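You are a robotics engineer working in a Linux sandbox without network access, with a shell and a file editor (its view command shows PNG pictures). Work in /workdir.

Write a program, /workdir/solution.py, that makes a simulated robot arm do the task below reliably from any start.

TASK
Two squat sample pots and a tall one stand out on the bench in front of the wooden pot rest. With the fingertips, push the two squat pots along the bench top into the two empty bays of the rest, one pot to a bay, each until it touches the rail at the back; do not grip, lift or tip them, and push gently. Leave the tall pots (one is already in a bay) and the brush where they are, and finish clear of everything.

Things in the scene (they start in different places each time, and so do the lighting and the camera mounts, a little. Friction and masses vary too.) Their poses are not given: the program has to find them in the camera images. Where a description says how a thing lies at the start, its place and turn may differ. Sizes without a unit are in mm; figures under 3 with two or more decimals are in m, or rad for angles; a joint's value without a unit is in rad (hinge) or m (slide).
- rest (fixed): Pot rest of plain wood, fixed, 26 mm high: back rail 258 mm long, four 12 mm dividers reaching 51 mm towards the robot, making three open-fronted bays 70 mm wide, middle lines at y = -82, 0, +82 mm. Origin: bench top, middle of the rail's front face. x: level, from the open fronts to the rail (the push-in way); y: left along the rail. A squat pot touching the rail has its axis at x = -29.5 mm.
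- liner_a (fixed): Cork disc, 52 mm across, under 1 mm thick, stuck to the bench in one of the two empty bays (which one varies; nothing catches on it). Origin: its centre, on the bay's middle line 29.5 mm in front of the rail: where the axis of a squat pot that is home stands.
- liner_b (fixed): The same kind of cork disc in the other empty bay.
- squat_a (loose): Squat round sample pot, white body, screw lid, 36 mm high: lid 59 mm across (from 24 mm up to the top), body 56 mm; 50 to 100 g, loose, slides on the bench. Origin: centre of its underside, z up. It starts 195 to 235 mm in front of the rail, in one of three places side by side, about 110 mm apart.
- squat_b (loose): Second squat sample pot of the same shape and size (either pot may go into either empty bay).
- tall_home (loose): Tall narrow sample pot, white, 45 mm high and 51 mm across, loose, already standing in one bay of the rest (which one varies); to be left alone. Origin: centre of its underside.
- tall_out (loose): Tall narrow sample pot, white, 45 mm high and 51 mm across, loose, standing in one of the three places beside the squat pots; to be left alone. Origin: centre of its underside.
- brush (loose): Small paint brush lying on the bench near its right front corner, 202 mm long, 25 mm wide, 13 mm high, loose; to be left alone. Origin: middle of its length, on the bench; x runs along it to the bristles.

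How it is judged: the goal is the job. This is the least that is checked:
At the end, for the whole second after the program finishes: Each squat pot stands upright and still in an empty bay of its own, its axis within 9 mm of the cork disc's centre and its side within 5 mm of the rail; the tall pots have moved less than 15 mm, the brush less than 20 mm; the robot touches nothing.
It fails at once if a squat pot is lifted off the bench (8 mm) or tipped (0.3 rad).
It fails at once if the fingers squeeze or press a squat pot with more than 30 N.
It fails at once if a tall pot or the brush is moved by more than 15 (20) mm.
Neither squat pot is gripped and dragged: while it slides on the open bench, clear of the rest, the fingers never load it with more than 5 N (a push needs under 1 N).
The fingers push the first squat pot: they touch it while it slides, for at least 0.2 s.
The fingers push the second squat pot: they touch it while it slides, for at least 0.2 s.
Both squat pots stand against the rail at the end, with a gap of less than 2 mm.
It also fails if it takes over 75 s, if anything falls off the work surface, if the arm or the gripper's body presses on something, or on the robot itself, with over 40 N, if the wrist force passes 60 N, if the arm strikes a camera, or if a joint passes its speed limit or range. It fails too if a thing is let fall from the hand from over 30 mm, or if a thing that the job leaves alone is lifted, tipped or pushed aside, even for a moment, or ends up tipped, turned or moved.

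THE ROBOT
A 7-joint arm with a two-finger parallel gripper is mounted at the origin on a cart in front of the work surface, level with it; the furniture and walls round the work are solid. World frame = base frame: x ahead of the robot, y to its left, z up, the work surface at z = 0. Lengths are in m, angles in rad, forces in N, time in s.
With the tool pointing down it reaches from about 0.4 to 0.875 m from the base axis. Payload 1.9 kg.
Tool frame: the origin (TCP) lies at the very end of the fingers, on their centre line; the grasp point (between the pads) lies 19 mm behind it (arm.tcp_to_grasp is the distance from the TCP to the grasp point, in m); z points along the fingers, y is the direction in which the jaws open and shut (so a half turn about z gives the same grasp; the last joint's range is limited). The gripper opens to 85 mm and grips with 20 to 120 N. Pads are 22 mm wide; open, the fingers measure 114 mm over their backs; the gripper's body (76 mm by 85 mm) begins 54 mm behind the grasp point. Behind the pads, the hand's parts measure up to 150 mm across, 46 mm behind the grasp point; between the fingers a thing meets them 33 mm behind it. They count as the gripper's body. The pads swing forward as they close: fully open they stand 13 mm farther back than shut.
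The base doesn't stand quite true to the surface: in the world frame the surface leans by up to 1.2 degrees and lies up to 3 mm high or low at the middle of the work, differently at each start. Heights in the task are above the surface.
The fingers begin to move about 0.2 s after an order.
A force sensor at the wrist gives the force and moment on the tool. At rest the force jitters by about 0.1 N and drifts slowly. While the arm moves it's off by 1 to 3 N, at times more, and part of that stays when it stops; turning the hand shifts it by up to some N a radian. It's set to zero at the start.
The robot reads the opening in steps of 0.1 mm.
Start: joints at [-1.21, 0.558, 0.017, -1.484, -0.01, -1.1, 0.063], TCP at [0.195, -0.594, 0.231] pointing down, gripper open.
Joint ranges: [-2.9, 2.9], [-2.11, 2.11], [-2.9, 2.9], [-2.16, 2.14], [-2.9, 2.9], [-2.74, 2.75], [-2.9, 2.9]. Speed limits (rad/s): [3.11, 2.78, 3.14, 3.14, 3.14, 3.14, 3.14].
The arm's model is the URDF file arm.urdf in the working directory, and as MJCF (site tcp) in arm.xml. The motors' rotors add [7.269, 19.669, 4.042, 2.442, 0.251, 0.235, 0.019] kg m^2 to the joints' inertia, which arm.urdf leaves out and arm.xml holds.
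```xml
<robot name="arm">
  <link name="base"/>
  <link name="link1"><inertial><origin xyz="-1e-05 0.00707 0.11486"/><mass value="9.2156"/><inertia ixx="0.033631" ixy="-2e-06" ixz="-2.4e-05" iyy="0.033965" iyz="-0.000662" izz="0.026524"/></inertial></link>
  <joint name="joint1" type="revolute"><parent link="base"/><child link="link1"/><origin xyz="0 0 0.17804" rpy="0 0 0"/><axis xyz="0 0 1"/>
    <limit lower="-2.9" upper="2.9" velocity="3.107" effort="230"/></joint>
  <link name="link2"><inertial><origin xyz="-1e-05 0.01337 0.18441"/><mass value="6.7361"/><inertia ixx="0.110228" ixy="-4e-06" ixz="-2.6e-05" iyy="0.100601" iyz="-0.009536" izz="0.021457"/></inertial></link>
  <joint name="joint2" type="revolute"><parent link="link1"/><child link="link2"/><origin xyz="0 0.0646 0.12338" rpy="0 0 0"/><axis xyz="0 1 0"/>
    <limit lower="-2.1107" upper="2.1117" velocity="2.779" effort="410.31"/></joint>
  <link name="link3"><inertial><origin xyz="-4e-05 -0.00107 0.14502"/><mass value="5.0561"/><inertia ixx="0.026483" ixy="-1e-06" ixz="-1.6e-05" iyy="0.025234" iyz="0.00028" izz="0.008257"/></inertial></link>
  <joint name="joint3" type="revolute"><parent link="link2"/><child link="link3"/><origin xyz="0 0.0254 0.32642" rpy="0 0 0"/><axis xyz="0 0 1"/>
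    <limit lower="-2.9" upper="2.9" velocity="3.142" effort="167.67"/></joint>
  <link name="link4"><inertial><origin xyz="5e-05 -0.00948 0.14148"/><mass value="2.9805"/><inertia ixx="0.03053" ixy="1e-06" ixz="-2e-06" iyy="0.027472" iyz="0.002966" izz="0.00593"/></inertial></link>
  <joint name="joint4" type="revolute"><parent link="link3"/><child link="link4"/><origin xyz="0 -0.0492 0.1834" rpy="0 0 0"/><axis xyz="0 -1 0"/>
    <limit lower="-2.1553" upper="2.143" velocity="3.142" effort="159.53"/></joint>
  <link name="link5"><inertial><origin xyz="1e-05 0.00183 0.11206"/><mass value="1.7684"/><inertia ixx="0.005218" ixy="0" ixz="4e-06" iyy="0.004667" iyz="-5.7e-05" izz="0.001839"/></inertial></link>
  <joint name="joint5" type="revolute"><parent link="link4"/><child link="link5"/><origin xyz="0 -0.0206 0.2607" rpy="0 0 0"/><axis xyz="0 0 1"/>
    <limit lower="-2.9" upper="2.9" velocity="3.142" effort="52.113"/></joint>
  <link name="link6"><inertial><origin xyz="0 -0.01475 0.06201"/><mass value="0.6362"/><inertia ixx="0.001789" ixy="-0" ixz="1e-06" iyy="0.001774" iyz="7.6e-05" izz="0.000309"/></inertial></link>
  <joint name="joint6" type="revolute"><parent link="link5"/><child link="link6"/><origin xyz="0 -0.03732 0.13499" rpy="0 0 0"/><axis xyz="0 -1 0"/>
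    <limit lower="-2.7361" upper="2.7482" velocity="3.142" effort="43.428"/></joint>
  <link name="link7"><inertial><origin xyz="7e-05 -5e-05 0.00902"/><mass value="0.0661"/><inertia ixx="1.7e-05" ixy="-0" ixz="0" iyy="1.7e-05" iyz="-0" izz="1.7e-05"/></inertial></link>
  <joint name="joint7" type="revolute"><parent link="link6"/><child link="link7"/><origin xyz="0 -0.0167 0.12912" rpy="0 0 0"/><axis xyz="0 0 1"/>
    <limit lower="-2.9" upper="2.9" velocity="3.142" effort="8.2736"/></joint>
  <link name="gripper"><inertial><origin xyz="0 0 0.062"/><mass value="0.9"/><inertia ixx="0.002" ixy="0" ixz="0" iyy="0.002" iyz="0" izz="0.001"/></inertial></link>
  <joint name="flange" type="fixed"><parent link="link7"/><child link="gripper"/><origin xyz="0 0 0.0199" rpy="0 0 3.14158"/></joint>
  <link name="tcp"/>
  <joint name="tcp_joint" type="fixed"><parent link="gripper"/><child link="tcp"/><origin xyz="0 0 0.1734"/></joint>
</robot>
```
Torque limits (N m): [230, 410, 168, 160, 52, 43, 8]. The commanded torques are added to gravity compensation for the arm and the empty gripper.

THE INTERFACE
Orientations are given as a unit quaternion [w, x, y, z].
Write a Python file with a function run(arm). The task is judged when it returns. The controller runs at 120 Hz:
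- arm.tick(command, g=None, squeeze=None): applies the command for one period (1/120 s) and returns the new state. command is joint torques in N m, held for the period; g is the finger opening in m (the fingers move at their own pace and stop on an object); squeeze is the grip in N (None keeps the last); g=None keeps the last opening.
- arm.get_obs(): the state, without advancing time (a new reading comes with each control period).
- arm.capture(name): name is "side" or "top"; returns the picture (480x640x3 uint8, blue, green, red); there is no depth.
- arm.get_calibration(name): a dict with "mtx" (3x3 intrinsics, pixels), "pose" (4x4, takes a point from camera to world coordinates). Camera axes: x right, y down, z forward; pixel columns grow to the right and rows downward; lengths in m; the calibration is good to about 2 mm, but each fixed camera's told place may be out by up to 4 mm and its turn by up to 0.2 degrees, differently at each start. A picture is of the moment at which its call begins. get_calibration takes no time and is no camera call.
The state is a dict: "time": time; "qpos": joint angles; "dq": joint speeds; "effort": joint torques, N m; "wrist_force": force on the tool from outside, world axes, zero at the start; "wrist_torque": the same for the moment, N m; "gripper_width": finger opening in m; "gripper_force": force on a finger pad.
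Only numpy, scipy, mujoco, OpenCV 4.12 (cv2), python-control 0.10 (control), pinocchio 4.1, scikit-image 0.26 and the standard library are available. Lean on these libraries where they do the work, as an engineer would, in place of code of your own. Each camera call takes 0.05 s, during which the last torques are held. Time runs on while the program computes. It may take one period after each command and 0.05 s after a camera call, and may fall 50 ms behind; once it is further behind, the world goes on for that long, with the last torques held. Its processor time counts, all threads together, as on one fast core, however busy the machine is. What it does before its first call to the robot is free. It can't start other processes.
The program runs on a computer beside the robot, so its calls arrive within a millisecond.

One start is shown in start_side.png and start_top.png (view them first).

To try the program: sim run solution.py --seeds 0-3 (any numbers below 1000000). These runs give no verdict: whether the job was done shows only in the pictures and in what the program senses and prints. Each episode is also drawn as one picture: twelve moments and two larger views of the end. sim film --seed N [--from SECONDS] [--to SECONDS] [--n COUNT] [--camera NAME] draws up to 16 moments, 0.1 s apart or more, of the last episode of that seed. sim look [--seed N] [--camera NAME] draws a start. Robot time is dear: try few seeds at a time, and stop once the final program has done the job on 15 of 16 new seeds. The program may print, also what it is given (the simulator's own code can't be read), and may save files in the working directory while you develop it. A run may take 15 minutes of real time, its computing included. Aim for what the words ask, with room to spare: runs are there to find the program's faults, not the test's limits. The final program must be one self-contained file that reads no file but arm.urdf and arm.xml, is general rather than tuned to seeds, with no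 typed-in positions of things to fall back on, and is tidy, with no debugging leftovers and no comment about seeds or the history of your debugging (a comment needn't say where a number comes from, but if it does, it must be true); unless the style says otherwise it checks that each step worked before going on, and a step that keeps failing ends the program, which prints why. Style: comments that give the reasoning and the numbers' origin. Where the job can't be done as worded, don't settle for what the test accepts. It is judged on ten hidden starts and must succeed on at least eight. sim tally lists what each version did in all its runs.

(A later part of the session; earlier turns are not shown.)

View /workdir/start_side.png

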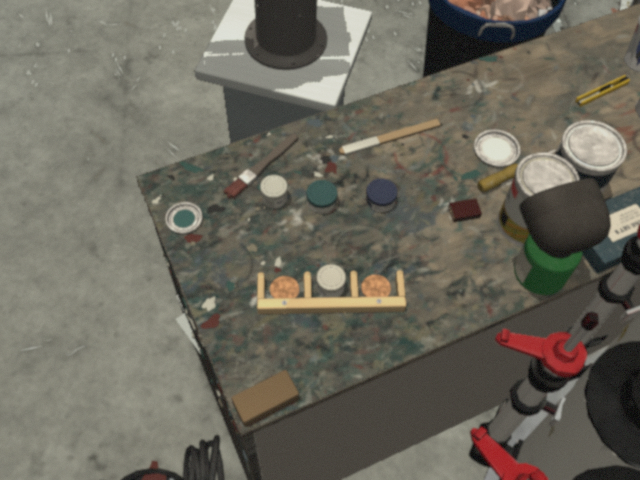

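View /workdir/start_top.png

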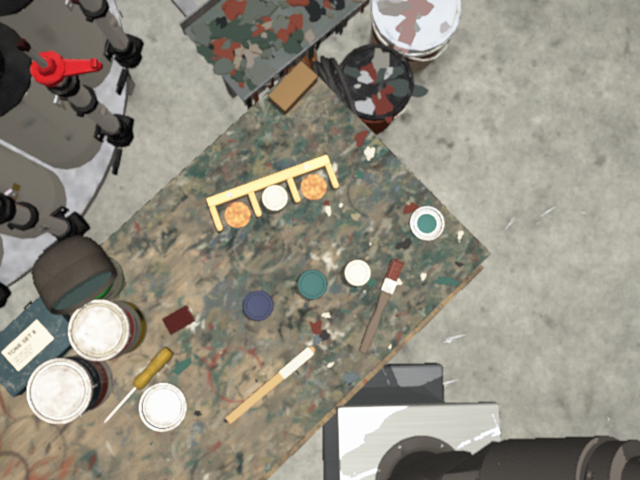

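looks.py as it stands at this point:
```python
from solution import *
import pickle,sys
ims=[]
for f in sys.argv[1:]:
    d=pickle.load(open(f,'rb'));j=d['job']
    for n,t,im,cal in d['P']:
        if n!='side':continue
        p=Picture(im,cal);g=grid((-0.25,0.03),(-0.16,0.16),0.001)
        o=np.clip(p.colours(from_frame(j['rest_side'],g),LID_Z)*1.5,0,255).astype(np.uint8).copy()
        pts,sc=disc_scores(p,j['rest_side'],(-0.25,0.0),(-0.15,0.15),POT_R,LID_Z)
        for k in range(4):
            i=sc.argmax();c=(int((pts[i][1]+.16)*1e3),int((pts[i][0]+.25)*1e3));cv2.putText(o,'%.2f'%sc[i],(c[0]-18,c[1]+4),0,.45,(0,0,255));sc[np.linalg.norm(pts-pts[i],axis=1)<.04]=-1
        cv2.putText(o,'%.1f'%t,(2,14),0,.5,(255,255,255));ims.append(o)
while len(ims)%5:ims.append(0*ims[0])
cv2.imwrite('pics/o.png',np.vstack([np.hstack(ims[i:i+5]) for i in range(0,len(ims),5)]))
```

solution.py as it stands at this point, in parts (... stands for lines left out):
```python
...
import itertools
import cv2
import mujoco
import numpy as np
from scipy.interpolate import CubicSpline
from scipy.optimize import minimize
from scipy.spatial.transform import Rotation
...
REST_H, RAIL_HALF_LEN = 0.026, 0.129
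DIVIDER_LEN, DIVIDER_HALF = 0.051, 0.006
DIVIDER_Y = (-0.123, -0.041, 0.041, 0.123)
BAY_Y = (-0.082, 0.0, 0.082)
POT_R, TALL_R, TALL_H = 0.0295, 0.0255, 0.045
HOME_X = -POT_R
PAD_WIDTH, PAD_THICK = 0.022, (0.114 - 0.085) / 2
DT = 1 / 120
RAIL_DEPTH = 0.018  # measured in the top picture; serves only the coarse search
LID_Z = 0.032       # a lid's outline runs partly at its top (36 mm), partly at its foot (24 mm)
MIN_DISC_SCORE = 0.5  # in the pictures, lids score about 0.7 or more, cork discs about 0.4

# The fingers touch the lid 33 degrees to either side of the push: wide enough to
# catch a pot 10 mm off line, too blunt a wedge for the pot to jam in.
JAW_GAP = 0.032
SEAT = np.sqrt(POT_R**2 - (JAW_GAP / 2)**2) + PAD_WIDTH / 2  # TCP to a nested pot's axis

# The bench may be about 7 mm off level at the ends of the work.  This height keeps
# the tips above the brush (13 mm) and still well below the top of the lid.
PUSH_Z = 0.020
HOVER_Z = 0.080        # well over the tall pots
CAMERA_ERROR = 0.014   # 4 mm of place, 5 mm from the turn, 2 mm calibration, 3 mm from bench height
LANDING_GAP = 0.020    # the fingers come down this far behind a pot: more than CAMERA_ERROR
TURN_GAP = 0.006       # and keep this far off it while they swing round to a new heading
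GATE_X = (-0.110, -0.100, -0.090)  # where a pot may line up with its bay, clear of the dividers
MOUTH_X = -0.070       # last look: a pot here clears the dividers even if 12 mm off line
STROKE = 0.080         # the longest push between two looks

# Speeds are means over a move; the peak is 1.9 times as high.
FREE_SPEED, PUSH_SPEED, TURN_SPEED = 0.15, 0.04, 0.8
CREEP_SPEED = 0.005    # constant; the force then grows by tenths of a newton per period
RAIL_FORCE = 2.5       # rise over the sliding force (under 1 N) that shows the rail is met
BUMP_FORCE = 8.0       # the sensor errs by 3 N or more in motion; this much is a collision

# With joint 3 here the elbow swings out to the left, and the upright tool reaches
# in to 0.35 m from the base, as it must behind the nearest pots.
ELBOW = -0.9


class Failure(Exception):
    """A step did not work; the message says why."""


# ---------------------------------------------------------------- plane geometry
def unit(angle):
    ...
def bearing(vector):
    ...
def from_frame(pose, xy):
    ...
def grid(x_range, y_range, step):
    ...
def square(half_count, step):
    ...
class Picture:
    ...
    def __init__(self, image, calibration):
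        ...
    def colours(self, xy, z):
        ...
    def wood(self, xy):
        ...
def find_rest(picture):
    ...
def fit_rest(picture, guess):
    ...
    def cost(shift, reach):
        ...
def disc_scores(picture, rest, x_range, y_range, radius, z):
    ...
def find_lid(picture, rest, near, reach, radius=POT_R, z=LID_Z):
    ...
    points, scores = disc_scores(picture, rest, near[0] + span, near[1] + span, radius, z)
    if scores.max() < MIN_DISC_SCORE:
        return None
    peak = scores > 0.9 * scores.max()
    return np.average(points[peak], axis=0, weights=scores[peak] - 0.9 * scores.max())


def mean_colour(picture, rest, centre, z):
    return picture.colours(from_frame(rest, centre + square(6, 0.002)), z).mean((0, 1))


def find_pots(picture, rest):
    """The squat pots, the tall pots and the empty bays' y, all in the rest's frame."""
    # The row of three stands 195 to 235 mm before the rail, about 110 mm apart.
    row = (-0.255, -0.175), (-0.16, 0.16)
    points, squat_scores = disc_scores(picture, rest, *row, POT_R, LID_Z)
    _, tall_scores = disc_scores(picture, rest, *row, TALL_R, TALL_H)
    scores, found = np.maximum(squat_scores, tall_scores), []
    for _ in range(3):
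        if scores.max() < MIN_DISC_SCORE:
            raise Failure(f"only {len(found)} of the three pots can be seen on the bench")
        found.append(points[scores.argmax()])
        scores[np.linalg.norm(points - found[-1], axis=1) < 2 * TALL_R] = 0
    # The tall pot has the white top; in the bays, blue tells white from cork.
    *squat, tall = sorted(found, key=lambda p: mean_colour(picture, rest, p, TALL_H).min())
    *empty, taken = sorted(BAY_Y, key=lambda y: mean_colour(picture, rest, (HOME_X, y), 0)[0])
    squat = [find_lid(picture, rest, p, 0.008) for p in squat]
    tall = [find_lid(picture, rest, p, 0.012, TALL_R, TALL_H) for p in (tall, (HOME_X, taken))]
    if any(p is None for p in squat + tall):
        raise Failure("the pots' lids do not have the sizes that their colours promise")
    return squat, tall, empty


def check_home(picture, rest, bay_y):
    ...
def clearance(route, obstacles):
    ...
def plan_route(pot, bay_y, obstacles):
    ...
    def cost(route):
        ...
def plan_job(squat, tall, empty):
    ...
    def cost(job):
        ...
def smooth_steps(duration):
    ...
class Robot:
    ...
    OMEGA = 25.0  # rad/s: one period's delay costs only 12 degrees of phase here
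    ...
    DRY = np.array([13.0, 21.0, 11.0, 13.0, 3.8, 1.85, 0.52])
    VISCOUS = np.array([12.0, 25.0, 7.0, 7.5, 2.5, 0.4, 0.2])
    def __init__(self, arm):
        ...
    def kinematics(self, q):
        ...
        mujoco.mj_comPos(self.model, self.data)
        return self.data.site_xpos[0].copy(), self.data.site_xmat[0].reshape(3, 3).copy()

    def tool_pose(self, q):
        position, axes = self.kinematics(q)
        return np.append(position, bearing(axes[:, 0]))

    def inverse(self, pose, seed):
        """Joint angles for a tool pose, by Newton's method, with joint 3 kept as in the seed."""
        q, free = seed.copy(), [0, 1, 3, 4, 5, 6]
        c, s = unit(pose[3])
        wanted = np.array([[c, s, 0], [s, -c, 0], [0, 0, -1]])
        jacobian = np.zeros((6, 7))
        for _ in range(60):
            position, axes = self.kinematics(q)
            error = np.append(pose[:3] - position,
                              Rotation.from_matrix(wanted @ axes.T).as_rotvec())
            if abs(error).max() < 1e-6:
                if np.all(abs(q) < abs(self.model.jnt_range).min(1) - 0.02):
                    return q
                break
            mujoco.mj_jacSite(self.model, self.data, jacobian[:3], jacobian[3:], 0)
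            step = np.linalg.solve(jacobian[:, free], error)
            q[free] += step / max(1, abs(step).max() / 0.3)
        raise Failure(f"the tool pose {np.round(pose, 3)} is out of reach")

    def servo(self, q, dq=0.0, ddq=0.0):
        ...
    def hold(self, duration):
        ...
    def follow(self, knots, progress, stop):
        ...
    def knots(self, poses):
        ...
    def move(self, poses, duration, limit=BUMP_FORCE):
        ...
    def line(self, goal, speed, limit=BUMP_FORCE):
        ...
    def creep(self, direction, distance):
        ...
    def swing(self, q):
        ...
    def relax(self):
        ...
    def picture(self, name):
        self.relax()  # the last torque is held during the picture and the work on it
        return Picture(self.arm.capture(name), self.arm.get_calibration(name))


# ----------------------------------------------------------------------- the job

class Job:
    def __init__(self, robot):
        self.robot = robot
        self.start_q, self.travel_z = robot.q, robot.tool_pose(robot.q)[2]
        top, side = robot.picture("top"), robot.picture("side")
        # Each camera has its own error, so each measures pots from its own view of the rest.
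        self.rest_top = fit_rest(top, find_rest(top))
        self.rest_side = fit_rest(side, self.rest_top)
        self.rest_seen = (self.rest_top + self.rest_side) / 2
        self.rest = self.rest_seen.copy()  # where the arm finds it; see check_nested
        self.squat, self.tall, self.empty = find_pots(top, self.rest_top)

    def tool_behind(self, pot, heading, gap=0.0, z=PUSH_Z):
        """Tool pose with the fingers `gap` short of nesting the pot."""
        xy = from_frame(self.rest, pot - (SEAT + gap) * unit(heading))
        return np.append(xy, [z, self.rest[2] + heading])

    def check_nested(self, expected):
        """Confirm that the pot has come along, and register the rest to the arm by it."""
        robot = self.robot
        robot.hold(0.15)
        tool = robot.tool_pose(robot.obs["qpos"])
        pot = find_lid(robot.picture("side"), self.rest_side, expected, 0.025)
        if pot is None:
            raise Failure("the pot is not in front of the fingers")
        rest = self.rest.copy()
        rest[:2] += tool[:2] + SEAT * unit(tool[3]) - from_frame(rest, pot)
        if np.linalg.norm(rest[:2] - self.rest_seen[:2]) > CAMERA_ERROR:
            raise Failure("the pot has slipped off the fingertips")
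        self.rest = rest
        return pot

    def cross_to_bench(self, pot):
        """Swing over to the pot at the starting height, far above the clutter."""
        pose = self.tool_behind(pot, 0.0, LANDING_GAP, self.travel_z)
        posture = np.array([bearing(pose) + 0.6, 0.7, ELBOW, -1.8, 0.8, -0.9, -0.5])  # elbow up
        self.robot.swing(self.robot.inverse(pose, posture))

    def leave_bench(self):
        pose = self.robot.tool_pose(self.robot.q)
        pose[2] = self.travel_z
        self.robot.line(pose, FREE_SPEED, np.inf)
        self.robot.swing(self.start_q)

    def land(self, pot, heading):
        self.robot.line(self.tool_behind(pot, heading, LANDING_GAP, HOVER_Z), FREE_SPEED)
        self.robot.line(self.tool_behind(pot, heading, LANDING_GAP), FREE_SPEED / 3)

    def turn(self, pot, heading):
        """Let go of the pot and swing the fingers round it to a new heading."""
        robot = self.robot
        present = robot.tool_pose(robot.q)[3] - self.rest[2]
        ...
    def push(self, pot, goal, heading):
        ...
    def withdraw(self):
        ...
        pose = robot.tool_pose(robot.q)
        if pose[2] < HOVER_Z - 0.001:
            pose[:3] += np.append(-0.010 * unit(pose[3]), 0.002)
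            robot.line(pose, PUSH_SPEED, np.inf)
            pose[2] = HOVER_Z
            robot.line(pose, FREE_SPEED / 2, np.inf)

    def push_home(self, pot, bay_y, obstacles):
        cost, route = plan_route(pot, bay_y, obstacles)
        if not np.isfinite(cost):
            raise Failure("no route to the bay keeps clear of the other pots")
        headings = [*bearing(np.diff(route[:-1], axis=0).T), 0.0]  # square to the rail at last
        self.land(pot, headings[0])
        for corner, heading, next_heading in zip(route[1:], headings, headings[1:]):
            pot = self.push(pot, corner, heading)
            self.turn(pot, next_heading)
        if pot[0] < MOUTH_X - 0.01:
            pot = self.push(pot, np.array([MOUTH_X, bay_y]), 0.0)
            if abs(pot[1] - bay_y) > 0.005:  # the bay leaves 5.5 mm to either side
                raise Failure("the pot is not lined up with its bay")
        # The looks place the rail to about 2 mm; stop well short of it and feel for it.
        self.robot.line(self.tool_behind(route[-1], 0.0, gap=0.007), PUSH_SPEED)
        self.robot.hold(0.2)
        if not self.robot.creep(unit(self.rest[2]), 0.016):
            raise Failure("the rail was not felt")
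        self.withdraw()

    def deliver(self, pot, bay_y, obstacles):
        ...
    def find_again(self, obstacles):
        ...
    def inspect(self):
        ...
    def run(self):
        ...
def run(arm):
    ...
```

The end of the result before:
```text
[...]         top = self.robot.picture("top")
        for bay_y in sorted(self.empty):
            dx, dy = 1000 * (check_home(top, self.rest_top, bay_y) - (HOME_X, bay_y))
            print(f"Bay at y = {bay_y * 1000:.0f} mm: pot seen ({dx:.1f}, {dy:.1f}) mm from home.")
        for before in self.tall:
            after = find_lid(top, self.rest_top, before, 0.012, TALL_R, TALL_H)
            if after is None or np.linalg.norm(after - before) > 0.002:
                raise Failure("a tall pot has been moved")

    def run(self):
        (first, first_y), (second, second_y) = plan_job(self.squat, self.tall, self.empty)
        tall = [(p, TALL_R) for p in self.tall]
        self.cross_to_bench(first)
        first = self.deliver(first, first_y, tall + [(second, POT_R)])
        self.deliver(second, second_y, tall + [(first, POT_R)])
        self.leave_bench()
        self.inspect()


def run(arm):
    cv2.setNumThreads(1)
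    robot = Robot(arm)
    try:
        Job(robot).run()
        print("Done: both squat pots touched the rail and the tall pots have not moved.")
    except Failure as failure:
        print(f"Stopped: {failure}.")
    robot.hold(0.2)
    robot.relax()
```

```bash
cd /workdir; cat > t5.py <<'E'
from solution import *
class A:
    def get_obs(s):return dict(qpos=np.zeros(7))
r=Robot(A());np.set_printoptions(precision=2,suppress=True)
for j3 in (-.9,-1.0,-1.1,-1.2,-1.3,-1.4):
    q=np.array([1.1,.7,j3,-1.8,.8,-.9,-.5])
    for R in np.arange(.45,.2,-.005):
        try:q=r.inverse(np.r_[R*unit(.5),.02,.4],q);r.inverse(np.r_[R*unit(.5),.08,.4],q);r.inverse(np.r_[R*unit(.5),.23,.4],q)
        except Failure:break
    r.kinematics(q);print(j3,round(R+.005,3),q,r.data.xpos[4],r.data.xpos[5],r.data.xpos[6])
E
python3 t5.py
```

```text
-0.9 0.355 [ 1.13  0.98 -0.9  -2.11  1.26 -0.75 -1.04] [0.12 0.39 0.62] [0.27 0.27 0.44] [0.32 0.18 0.34]
-1.0 0.35 [ 1.17  1.06 -1.   -2.12  1.34 -0.85 -1.11] [0.11 0.42 0.59] [0.26 0.28 0.43] [0.32 0.18 0.34]
-1.1 0.345 [ 1.2   1.15 -1.1  -2.12  1.41 -0.97 -1.17] [0.1  0.44 0.55] [0.26 0.28 0.42] [0.31 0.18 0.34]
-1.2 0.345 [ 1.22  1.25 -1.2  -2.11  1.47 -1.1  -1.21] [0.09 0.47 0.5 ] [0.26 0.29 0.4 ] [0.31 0.18 0.34]
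-1.3 0.34 [ 1.23  1.36 -1.3  -2.12  1.53 -1.23 -1.26] [0.09 0.49 0.45] [0.26 0.29 0.39] [0.31 0.17 0.34]
-1.4 0.34 [ 1.23  1.47 -1.4  -2.12  1.58 -1.37 -1.29] [0.09 0.5  0.4 ] [0.26 0.3  0.37] [0.31 0.17 0.34]
```

```bash
cd /workdir; python3 - <<'E'
s=open('solution.py').read()
def rep(a,b):
    global s
    assert s.count(a)==1,a
    s=s.replace(a,b)
rep('''# With joint 3 here the elbow swings out to the left, and the upright tool reaches
# in to 0.35 m from the base, as it must behind the nearest pots.
ELBOW = -0.9
''','''# Behind the nearest pots the hand is at the inner limit of its reach.  With joint 3
# held here the elbow swings out to the left, and the upright tool reaches in to
# 0.355 m; nearer than INNER_REACH the tool leans a little, so the wrist can stay out.
ELBOW, INNER_REACH = -0.9, 0.365
WRIST_TO_TCP = 0.322   # from joint 6, in the arm's model
''')
rep('''    def inverse(self, pose, seed):
        """Joint angles for a tool pose, by Newton's method, with joint 3 kept as in the seed."""
        q, free = seed.copy(), [0, 1, 3, 4, 5, 6]
        c, s = unit(pose[3])
        wanted = np.array([[c, s, 0], [s, -c, 0], [0, 0, -1]])
''','''    def inverse(self, pose, guess):
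        """Joint angles for a tool pose, by Newton's method, with joint 3 kept as in the guess."""
        q, free = guess.copy(), [0, 1, 3, 4, 5, 6]
        c, s = unit(pose[3])
        lean = max(INNER_REACH - np.hypot(*pose[:2]), 0) / WRIST_TO_TCP
        outwards = Rotation.from_rotvec(np.append(lean * unit(bearing(pose) + np.pi / 2), 0))
        wanted = outwards.as_matrix() @ [[c, s, 0], [s, -c, 0], [0, 0, -1]]
''')
rep('''        found.append(points[scores.argmax()])
        scores[np.linalg.norm(points - found[-1], axis=1) < 2 * TALL_R] = 0
    # The tall pot has the white top; in the bays, blue tells white from cork.
    *squat, tall = sorted(found, key=lambda p: mean_colour(picture, rest, p, TALL_H).min())
    *empty, taken = sorted(BAY_Y, key=lambda y: mean_colour(picture, rest, (HOME_X, y), 0)[0])
    squat = [find_lid(picture, rest, p, 0.008) for p in squat]
''','''        found.append(scores.argmax())
        scores[np.linalg.norm(points - points[found[-1]], axis=1) < 2 * TALL_R] = 0
    # On the bench the lid's size tells the tall pot; in the bays, blue tells white from cork.
    *squat, tall = points[sorted(found, key=lambda i: tall_scores[i] - squat_scores[i])]
    *empty, taken = sorted(BAY_Y, key=lambda y: picture.colours(
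        from_frame(rest, (HOME_X, y) + square(6, 0.002)), 0)[..., 0].mean())
    squat = [find_lid(picture, rest, p, 0.008) for p in squat]
''')
rep('''def mean_colour(picture, rest, centre, z):
    return picture.colours(from_frame(rest, centre + square(6, 0.002)), z).mean((0, 1))


''','')
rep("the pots' lids do not have the sizes that their colours promise","the lids seen are not those of two squat pots and two tall ones")
rep('''# The bench may be about 7 mm off level at the ends of the work.  This height keeps
# the tips above the brush (13 mm) and still well below the top of the lid.''','''# At the ends of the work the bench may lie about 7 mm high or low (3 mm, and 1.2 degrees
# over 0.2 m).  The tips then run 13 to 27 mm above it: no lower than the top of the
# brush, and always well below the top of the lid.''')
rep("grows by tenths of a newton per period","grows by only about 0.1 N per period")
rep('''    def check_nested''','''    def check_nested''')
rep('''class Job:
''','''class Job:
    """The scene as the cameras show it, and the steps that put the pots away."""

''')
rep('''    def leave_bench(self):
''','''    def leave_bench(self):
        """Go back to the starting pose: clear of everything, and out of the cameras' way."""
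''')
rep('''    def land(self, pot, heading):
''','''    def land(self, pot, heading):
        """Bring the fingers down behind the pot."""
''')
rep('''    def push_home(self, pot, bay_y, obstacles):
''','''    def push_home(self, pot, bay_y, obstacles):
        """One try: along the route to the bay, then in until the rail is felt."""
''')
open('solution.py','w').write(s)
E
python3 t3.py | head -14 | cut -c1-130; python3 t5.py | head -1; cat solution.py hooks.py > devC.py; echo "INNER_REACH=0.42" >> devC.py; sim run devC.py --seeds 8
```

```text
[0.91 0.92 0.94 0.94] [162.  93.] [-3.2  0.9 -3.5  1.6] ['0.3/0.79', '0.3/0.85', '1.2/0.88', '1.0/0.89']
[0.92 0.92 0.91 0.94] [149.  99.] [-0.8  2.5 -0.4  2. ] ['0.4/0.80', '0.8/0.83', '0.4/0.89', '1.5/0.87']
[0.91 0.92 0.93 0.94] [149.  99.] [ 2.1 -1.4  1.9 -0.9] ['0.4/0.81', '0.5/0.85', '0.2/0.89', '1.2/0.89']
[0.89 0.92 0.92 0.94] [167. 138.] [1.4 2.5 1.7 1.4] ['0.4/0.76', '0.3/0.80', '0.9/0.85', '1.1/0.86']
[0.91 0.92 0.9  0.92] [155. 106.] [-3.5 -0.3 -4.7  0.6] ['0.4/0.81', '0.6/0.84', '0.5/0.89', '1.4/0.89']
[0.93 0.93 0.93 0.91] [166. 119.] [-1.3  1.5 -2.2  1.8] ['0.6/0.81', '0.3/0.88', '1.0/0.91', '1.5/0.87']
[0.9  0.93 0.91 0.93] [133.  87.] [-1.8  1.3 -1.1  1.1] ['0.6/0.75', '0.2/0.83', '0.2/0.87', '1.3/0.84']
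[0.89 0.92 0.93 0.94] [162. 117.] [1.2 0.3 0.4 2. ] ['0.3/0.78', '0.3/0.81', '0.7/0.86', '1.7/0.86']
[0.9  0.93 0.93 0.94] [173. 112.] [-2.6  1.2 -2.8  1.7] ['0.6/0.79', '0.6/0.83', '1.1/0.88', '1.8/0.88']
[0.92 0.93 0.91 0.92] [168. 106.] [-3.1  2.1 -2.5  1.9] ['0.3/0.82', '0.4/0.86', '0.9/0.90', '1.5/0.91']
[0.93 0.93 0.93 0.92] [137. 100.] [-3.9  2.4 -4.3  3.2] ['0.6/0.81', '0.5/0.86', '0.8/0.90', '2.0/0.83']
[0.9  0.87 0.91 0.94] [163. 108.] [-0.5 -1.  -0.3 -0.3] ['0.8/0.76', '0.4/0.80', '0.3/0.84', '0.9/0.85']
[0.88 0.92 0.91 0.94] [169. 115.] [-0.6 -1.4 -0.1 -2.1] ['0.8/0.77', '0.4/0.81', '0.7/0.85', '1.7/0.85']
[0.92 0.91 0.94 0.92] [134.  98.] [-3.1  1.6 -2.6  1.8] ['0.2/0.79', '0.4/0.86', '0.2/0.89', '1.5/0.77']
-0.9 0.24 [ 1.15  1.1  -0.9  -2.12  0.97 -0.97 -0.85] [0.13 0.42 0.57] [0.27 0.29 0.39] [0.32 0.19 0.31]
seed 8: ran (37.55 s, 0.16 s of it while the program computed)
  peaks (forces smoothed over 0.04 s; joint_speed as a share of its limit): {'wrist_N': 3.26, 'joint_speed': 0.48}
  printed:
      8.4 check_nested [-159.4  -43. ] -> [-162.8  -44.3] reg [2.1 3.2]
     10.7 check_nested [-90. -82.] -> [-90.  -82.3] reg [1.9 3.6]
     13.0 check_nested [-70. -82.] -> [-69.8 -82. ] reg [1.6 3.6]
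     16.8 deliver [-228.7   -4. ] -> [-30.7 -81.6] reg [1.6 3.6]
     22.1 check_nested [-170.7   76.7] -> [-171.1   77.7] reg [2.5 3. ]
     23.7 check_nested [-130.5   38.8] -> [-130.2   38.5] reg [2.  3.2]
     25.4 check_nested [-90.   0.] -> [-89.6  -0. ] reg [1.7 3.3]
     28.0 check_nested [-70.   0.] -> [-69.8   0.1] reg [1.6 3.2]
     31.9 deliver [-211.  115.] -> [-30.8  -0.3] reg [1.6 3.2]
    Bay at y = -82 mm: pot seen (-0.3, 0.1) mm from home.
    Bay at y = 0 mm: pot seen (-0.0, -0.7) mm from home.
    Done: both squat pots touched the rail and the tall pots have not moved.
seed 8 drawn, picture: /workdir/pics/film_23_8.png
1 run
```

```bash
cd /workdir; awk 'length>100' solution.py; md5sum solution.py; sim run solution.py --seeds 100-107
```

```text
2589253788b3ee185ace2eb2ef8d4735  solution.py
seed 100: ran (37.54 s, 0.26 s of it while the program computed)
  peaks (forces smoothed over 0.04 s; joint_speed as a share of its limit): {'wrist_N': 3.1, 'joint_speed': 0.55}
  printed:
    Bay at y = 0 mm: pot seen (0.2, -0.5) mm from home.
    Bay at y = 82 mm: pot seen (0.0, 0.4) mm from home.
    Done: both squat pots touched the rail and the tall pots have not moved.
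seed 101: ran (39.93 s, 0.28 s of it while the program computed)
  peaks (forces smoothed over 0.04 s; joint_speed as a share of its limit): {'wrist_N': 3.62, 'joint_speed': 0.49}
  printed:
    Bay at y = -82 mm: pot seen (0.2, 0.6) mm from home.
    Bay at y = 0 mm: pot seen (-0.4, 0.7) mm from home.
    Done: both squat pots touched the rail and the tall pots have not moved.
seed 102: ran (33.75 s, 0.26 s of it while the program computed)
  peaks (forces smoothed over 0.04 s; joint_speed as a share of its limit): {'wrist_N': 3.3, 'joint_speed': 0.47}
  printed:
    Bay at y = -82 mm: pot seen (-0.4, -0.2) mm from home.
    Bay at y = 0 mm: pot seen (-0.5, -0.9) mm from home.
    Done: both squat pots touched the rail and the tall pots have not moved.
seed 103: ran (37.94 s, 0.23 s of it while the program computed)
  peaks (forces smoothed over 0.04 s; joint_speed as a share of its limit): {'wrist_N': 3.62, 'joint_speed': 0.54}
  printed:
    Bay at y = 0 mm: pot seen (-0.1, -0.5) mm from home.
    Bay at y = 82 mm: pot seen (0.4, -0.1) mm from home.
    Done: both squat pots touched the rail and the tall pots have not moved.
seed 104: ran (33.87 s, 0.23 s of it while the program computed)
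  peaks (forces smoothed over 0.04 s; joint_speed as a share of its limit): {'wrist_N': 3.12, 'joint_speed': 0.48}
  printed:
    Bay at y = -82 mm: pot seen (0.2, 0.0) mm from home.
    Bay at y = 0 mm: pot seen (-0.0, -1.1) mm from home.
    Done: both squat pots touched the rail and the tall pots have not moved.
seed 105: ran (35.11 s, 0.25 s of it while the program computed)
  peaks (forces smoothed over 0.04 s; joint_speed as a share of its limit): {'wrist_N': 2.64, 'joint_speed': 0.48}
  printed:
    Bay at y = -82 mm: pot seen (0.2, -1.1) mm from home.
    Bay at y = 82 mm: pot seen (0.1, -0.7) mm from home.
    Done: both squat pots touched the rail and the tall pots have not moved.
seed 106: ran (36.98 s, 0.26 s of it while the program computed)
  peaks (forces smoothed over 0.04 s; joint_speed as a share of its limit): {'wrist_N': 3.37, 'joint_speed': 0.47}
  printed:
    Bay at y = -82 mm: pot seen (0.5, 0.1) mm from home.
    Bay at y = 0 mm: pot seen (0.5, -0.6) mm from home.
    Done: both squat pots touched the rail and the tall pots have not moved.
seed 107: ran (37.89 s, 0.31 s of it while the program computed)
  peaks (forces smoothed over 0.04 s; joint_speed as a share of its limit): {'wrist_N': 3.07, 'joint_speed': 0.57}
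  printed:
    Bay at y = 0 mm: pot seen (-0.0, -0.4) mm from home.
    Bay at y = 82 mm: pot seen (0.2, -0.0) mm from home.
    Done: both squat pots touched the rail and the tall pots have not moved.
seed 100 drawn, picture: /workdir/pics/film_31_100.png
seed 101 drawn, picture: /workdir/pics/film_31_101.png
seed 102 drawn, picture: /workdir/pics/film_31_102.png
seed 103 drawn, picture: /workdir/pics/film_31_103.png
seed 104 drawn, picture: /workdir/pics/film_31_104.png
seed 105 drawn, picture: /workdir/pics/film_31_105.png
seed 106 drawn, picture: /workdir/pics/film_31_106.png
seed 107 drawn, picture: /workdir/pics/film_31_107.png
8 run
```

```bash
cd /workdir; sim run solution.py --seeds 108-115 | grep -v drawn; sim tally; cat > mont.py <<'E'
import cv2,glob,numpy as np,re
T=[]
for s in range(100,116):
    im=cv2.imread(glob.glob('pics/film_*_%d.png'%s)[0]);a=im[0:225,0:300];b=im[450:675,900:1200]
    d=np.clip(cv2.absdiff(a,b).astype(int)*4,0,255).astype(np.uint8)
    t=cv2.resize(np.hstack([b[50:190,55:255],d[50:190,55:255]]),None,fx=1.3,fy=1.3);cv2.putText(t,str(s),(2,14),0,.5,(255,255,255));T.append(t)
T+=[0*T[0]]*2
cv2.imwrite('pics/o.png',np.vstack([np.hstack(T[i:i+3]) for i in range(0,18,3)]))
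E
python3 mont.py
```

View /workdir/pics/o.png

```text
seed 108: ran (36.73 s, 0.26 s of it while the program computed)
  peaks (forces smoothed over 0.04 s; joint_speed as a share of its limit): {'wrist_N': 3.68, 'joint_speed': 0.64}
  printed:
    Bay at y = 0 mm: pot seen (-0.5, -0.3) mm from home.
    Bay at y = 82 mm: pot seen (-0.5, 0.2) mm from home.
    Done: both squat pots touched the rail and the tall pots have not moved.
seed 109: ran (37.13 s, 0.26 s of it while the program computed)
  peaks (forces smoothed over 0.04 s; joint_speed as a share of its limit): {'wrist_N': 3.01, 'joint_speed': 0.73}
  printed:
    Bay at y = 0 mm: pot seen (-0.5, -0.5) mm from home.
    Bay at y = 82 mm: pot seen (-0.1, 0.1) mm from home.
    Done: both squat pots touched the rail and the tall pots have not moved.
seed 110: ran (37.68 s, 0.17 s of it while the program computed)
  peaks (forces smoothed over 0.04 s; joint_speed as a share of its limit): {'wrist_N': 3.77, 'joint_speed': 0.49}
  printed:
    Bay at y = -82 mm: pot seen (-1.1, 0.7) mm from home.
    Bay at y = 0 mm: pot seen (-0.6, -0.1) mm from home.
    Done: both squat pots touched the rail and the tall pots have not moved.
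seed 111: ran (38.08 s, 0.25 s of it while the program computed)
  peaks (forces smoothed over 0.04 s; joint_speed as a share of its limit): {'wrist_N': 3.02, 'joint_speed': 0.48}
  printed:
    Bay at y = -82 mm: pot seen (4.3, -0.4) mm from home.
    Bay at y = 0 mm: pot seen (3.9, -0.1) mm from home.
    Done: both squat pots touched the rail and the tall pots have not moved.
seed 112: ran (36.19 s, 0.34 s of it while the program computed)
  peaks (forces smoothed over 0.04 s; joint_speed as a share of its limit): {'wrist_N': 3.33, 'joint_speed': 0.48}
  printed:
    Bay at y = -82 mm: pot seen (-0.0, -0.7) mm from home.
    Bay at y = 0 mm: pot seen (-0.1, -0.0) mm from home.
    Done: both squat pots touched the rail and the tall pots have not moved.
seed 113: ran (36.04 s, 0.28 s of it while the program computed)
  peaks (forces smoothed over 0.04 s; joint_speed as a share of its limit): {'wrist_N': 3.55, 'joint_speed': 0.49}
  printed:
    Bay at y = -82 mm: pot seen (-0.5, -0.4) mm from home.
    Bay at y = 82 mm: pot seen (0.0, -0.9) mm from home.
    Done: both squat pots touched the rail and the tall pots have not moved.
seed 114: ran (35.86 s, 0.23 s of it while the program computed)
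  peaks (forces smoothed over 0.04 s; joint_speed as a share of its limit): {'wrist_N': 3.05, 'joint_speed': 0.64}
  printed:
    Bay at y = 0 mm: pot seen (-0.4, 0.1) mm from home.
    Bay at y = 82 mm: pot seen (-0.6, 0.0) mm from home.
    Done: both squat pots touched the rail and the tall pots have not moved.
seed 115: ran (37.78 s, 0.23 s of it while the program computed)
  peaks (forces smoothed over 0.04 s; joint_speed as a share of its limit): {'wrist_N': 2.85, 'joint_speed': 0.48}
  printed:
    Bay at y = -82 mm: pot seen (-0.1, -0.6) mm from home.
    Bay at y = 0 mm: pot seen (-0.5, -0.1) mm from home.
    Done: both squat pots touched the rail and the tall pots have not moved.
8 run
version 1, grab.py: 2 runs, on seeds 0-1; peak wrist force 0 N, highest fall 0 mm, largest shift of a thing to be left alone 0 mm
version 2, grab.py: 12 runs, on seeds 2-13; peak wrist force 0 N, highest fall 0 mm, largest shift of a thing to be left alone 0 mm
version 3, dev.py: 2 runs, on seeds 1-2; peak wrist force 3 N, highest fall 0 mm, largest shift of a thing to be left alone 0 mm
version 4, dev.py: 4 runs, on seeds 2-5; peak wrist force 4 N, highest fall 0 mm, largest shift of a thing to be left alone 0 mm
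version 5, devA.py: 1 runs, on seeds 6; peak wrist force 3 N, highest fall 0 mm, largest shift of a thing to be left alone 0 mm
version 6, devB.py: 1 runs, on seeds 7; peak wrist force 3 N, highest fall 0 mm, largest shift of a thing to be left alone 0 mm
version 7, devC.py: 1 runs, on seeds 8; peak wrist force 3 N, highest fall 0 mm, largest shift of a thing to be left alone 0 mm
version 8, solution.py as it stands: 16 runs, on seeds 100-115; peak wrist force 4 N, highest fall 0 mm, largest shift of a thing to be left alone 0 mm
```

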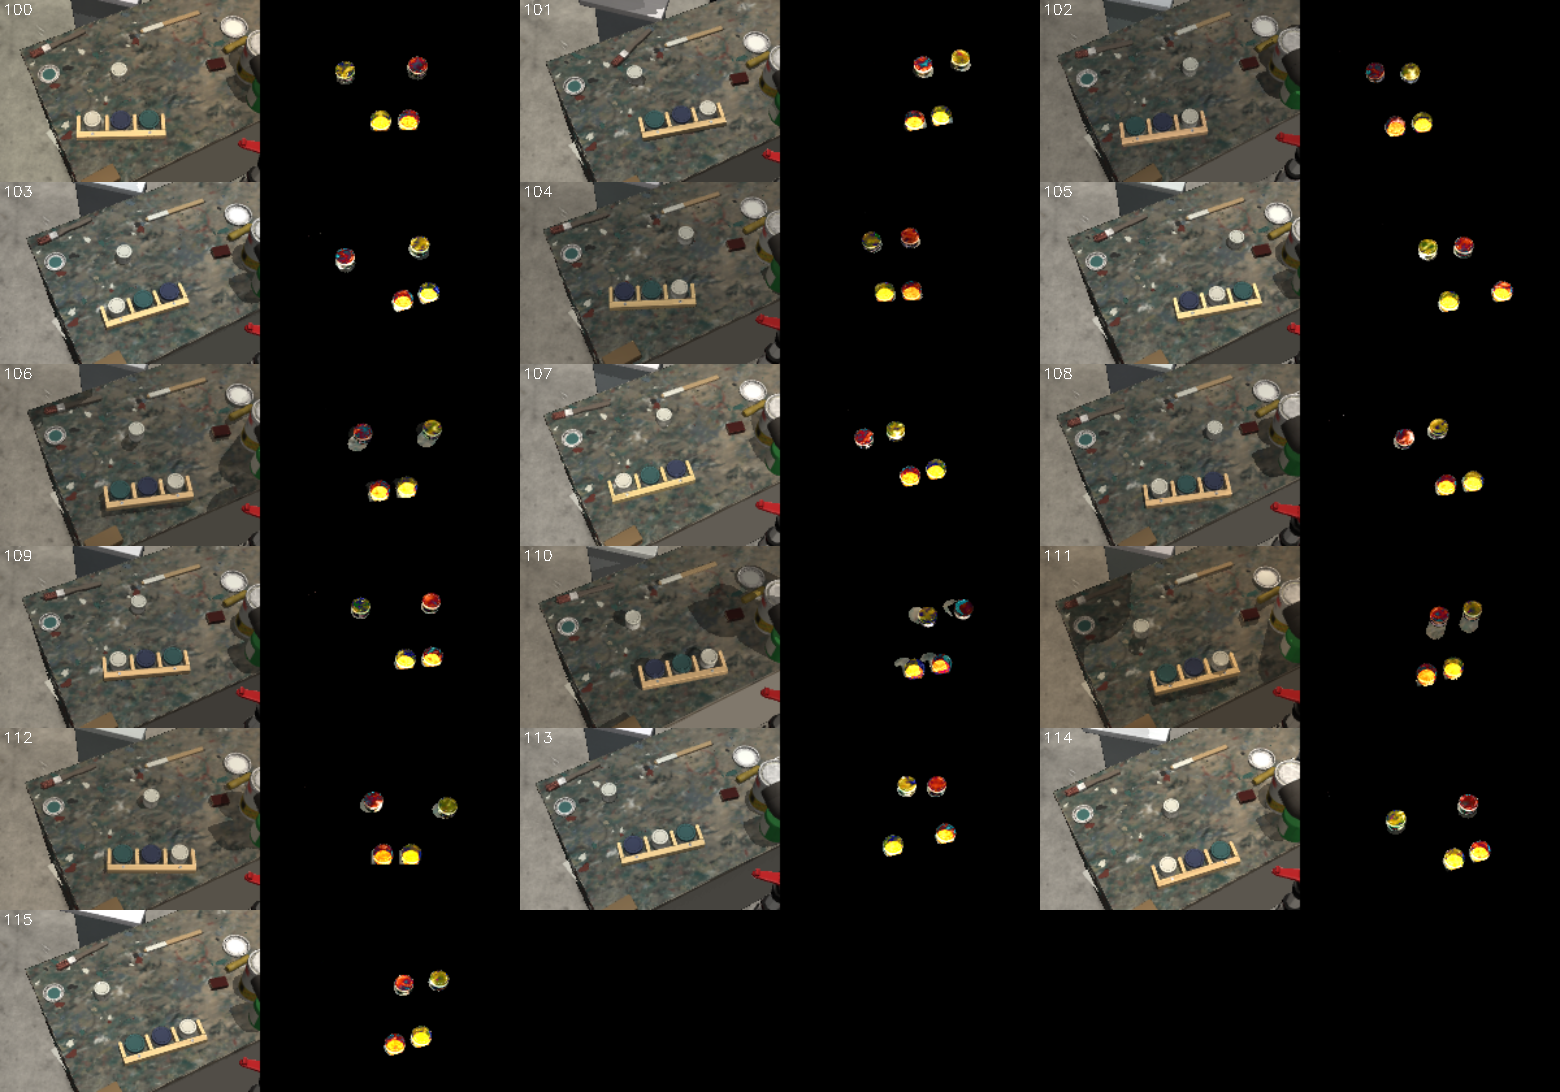

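```bash
cd /workdir; python3 - <<'E'
import cv2,glob,numpy as np
im=cv2.imread(glob.glob('pics/film_*_111.png')[0])
cv2.imwrite('pics/z.png',np.hstack([cv2.resize(im[770:920,150:350],None,fx=4,fy=4,interpolation=cv2.INTER_CUBIC),cv2.resize(im[890:1040,810:1010],None,fx=4,fy=4,interpolation=cv2.INTER_CUBIC)]))
E
cat > t6.py <<'E'
from solution import *
import solution as S
q0=np.array([-1.21,0.558,0.017,-1.484,-0.01,-1.1,0.063])
class A:
    def get_obs(s):return dict(qpos=q0)
lim=np.array([3.11,2.78,3.14,3.14,3.14,3.14,3.14]);pk=[]
class R(Robot):
    def follow(s,knots,progress,stop):
        p=CubicSpline(np.linspace(0,1,len(knots)),knots)(progress);v=abs(np.gradient(p,DT,axis=0))/lim;pk.append((v.max(),v.max(0).argmax(),len(p)*DT));s.q=p[-1];return False
    def hold(s,d):pass
    def creep(s,*a):return True
rng=np.random.default_rng(1);out=[]
for _ in range(300):
    r=R(A());j=Job.__new__(Job);j.robot=r;j.start_q=q0;j.travel_z=.231;j.check_nested=lambda e:e
    j.rest=np.r_[rng.uniform(.61,.73)*unit(rng.uniform(.33,.68)),rng.uniform(.25,.68)]
    P=np.c_[rng.uniform(-.235,-.195,3),np.array([-.11,0,.11])+rng.uniform(-.015,.015,3)];i,k=rng.integers(3,size=2)
    tall=[P[i],np.array([HOME_X,BAY_Y[k]])];pl=plan_job(list(np.delete(P,i,0)),tall,list(np.delete(BAY_Y,k)));pk.clear()
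    j.cross_to_bench(pl[0][0])
    for (p,y),o in zip(pl,(pl[1][0],(HOME_X,pl[0][1]))):j.push_home(p,y,[(t,TALL_R) for t in tall]+[(o,POT_R)])
    j.leave_bench();out.append((*max(pk),sum(p[2] for p in pk)))
o=np.array(out);print(np.percentile(o[:,0],[50,90,99,100]),o[o[:,0].argsort()[-3:]],o[:,3].max())
E
python3 t6.py
```

View /workdir/pics/z.png

```text
[0.48593656 0.66001147 0.80952376 0.83328796] [[ 0.81342061  6.          1.05833333 28.93333333]
 [ 0.82516724  6.          1.05833333 32.03333333]
 [ 0.83328796  6.          1.05833333 30.1       ]] 34.05
```

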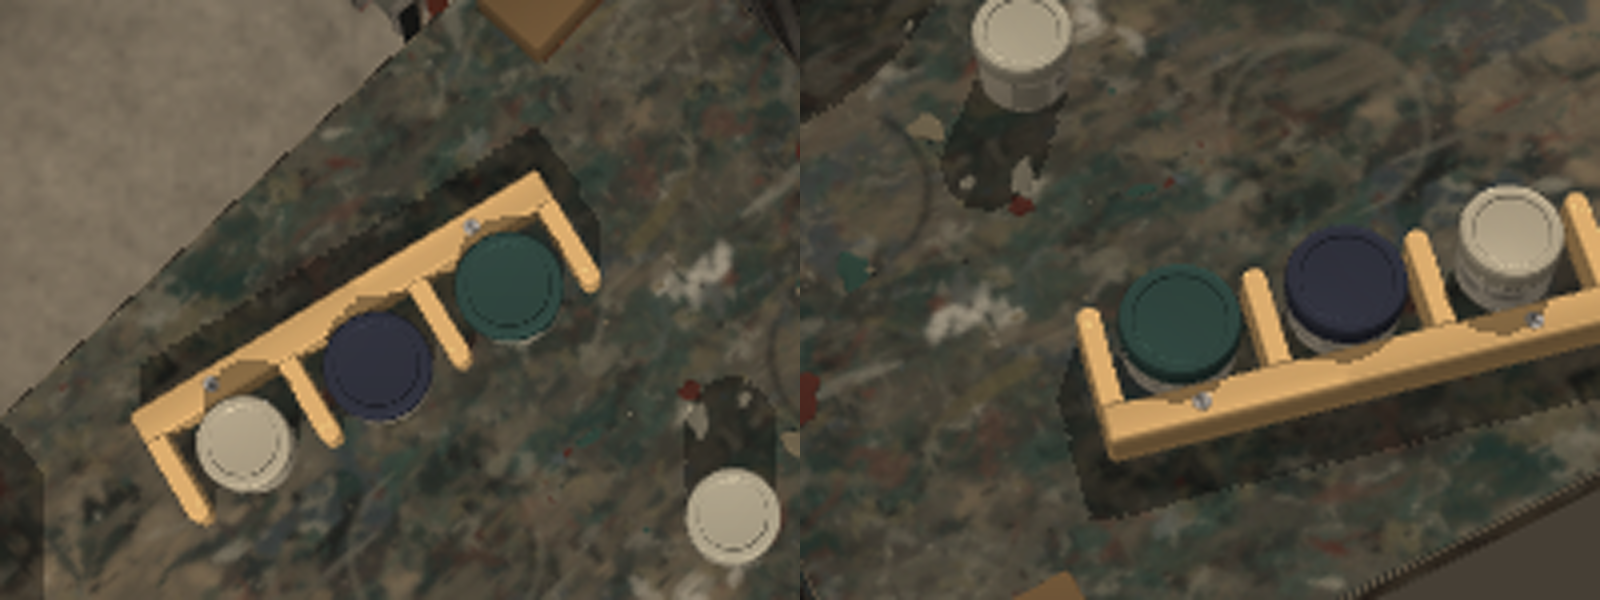

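```bash
cd /workdir; mkdir -p scratch; mv t?.py dev*.py exp.py hooks.py grab.py ortho.py reach.py vis.py looks.py plot.py fric.py mont.py data logs old scratch/; rm -rf __pycache__; md5sum solution.py; ls; sim tally | tail -1
```

```text
2589253788b3ee185ace2eb2ef8d4735  solution.py
arm.urdf
arm.xml
pics
scratch
solution.py
start_side.png
start_top.png
version 8, solution.py as it stands: 16 runs, on seeds 100-115; peak wrist force 4 N, highest fall 0 mm, largest shift of a thing to be left alone 0 mm
```

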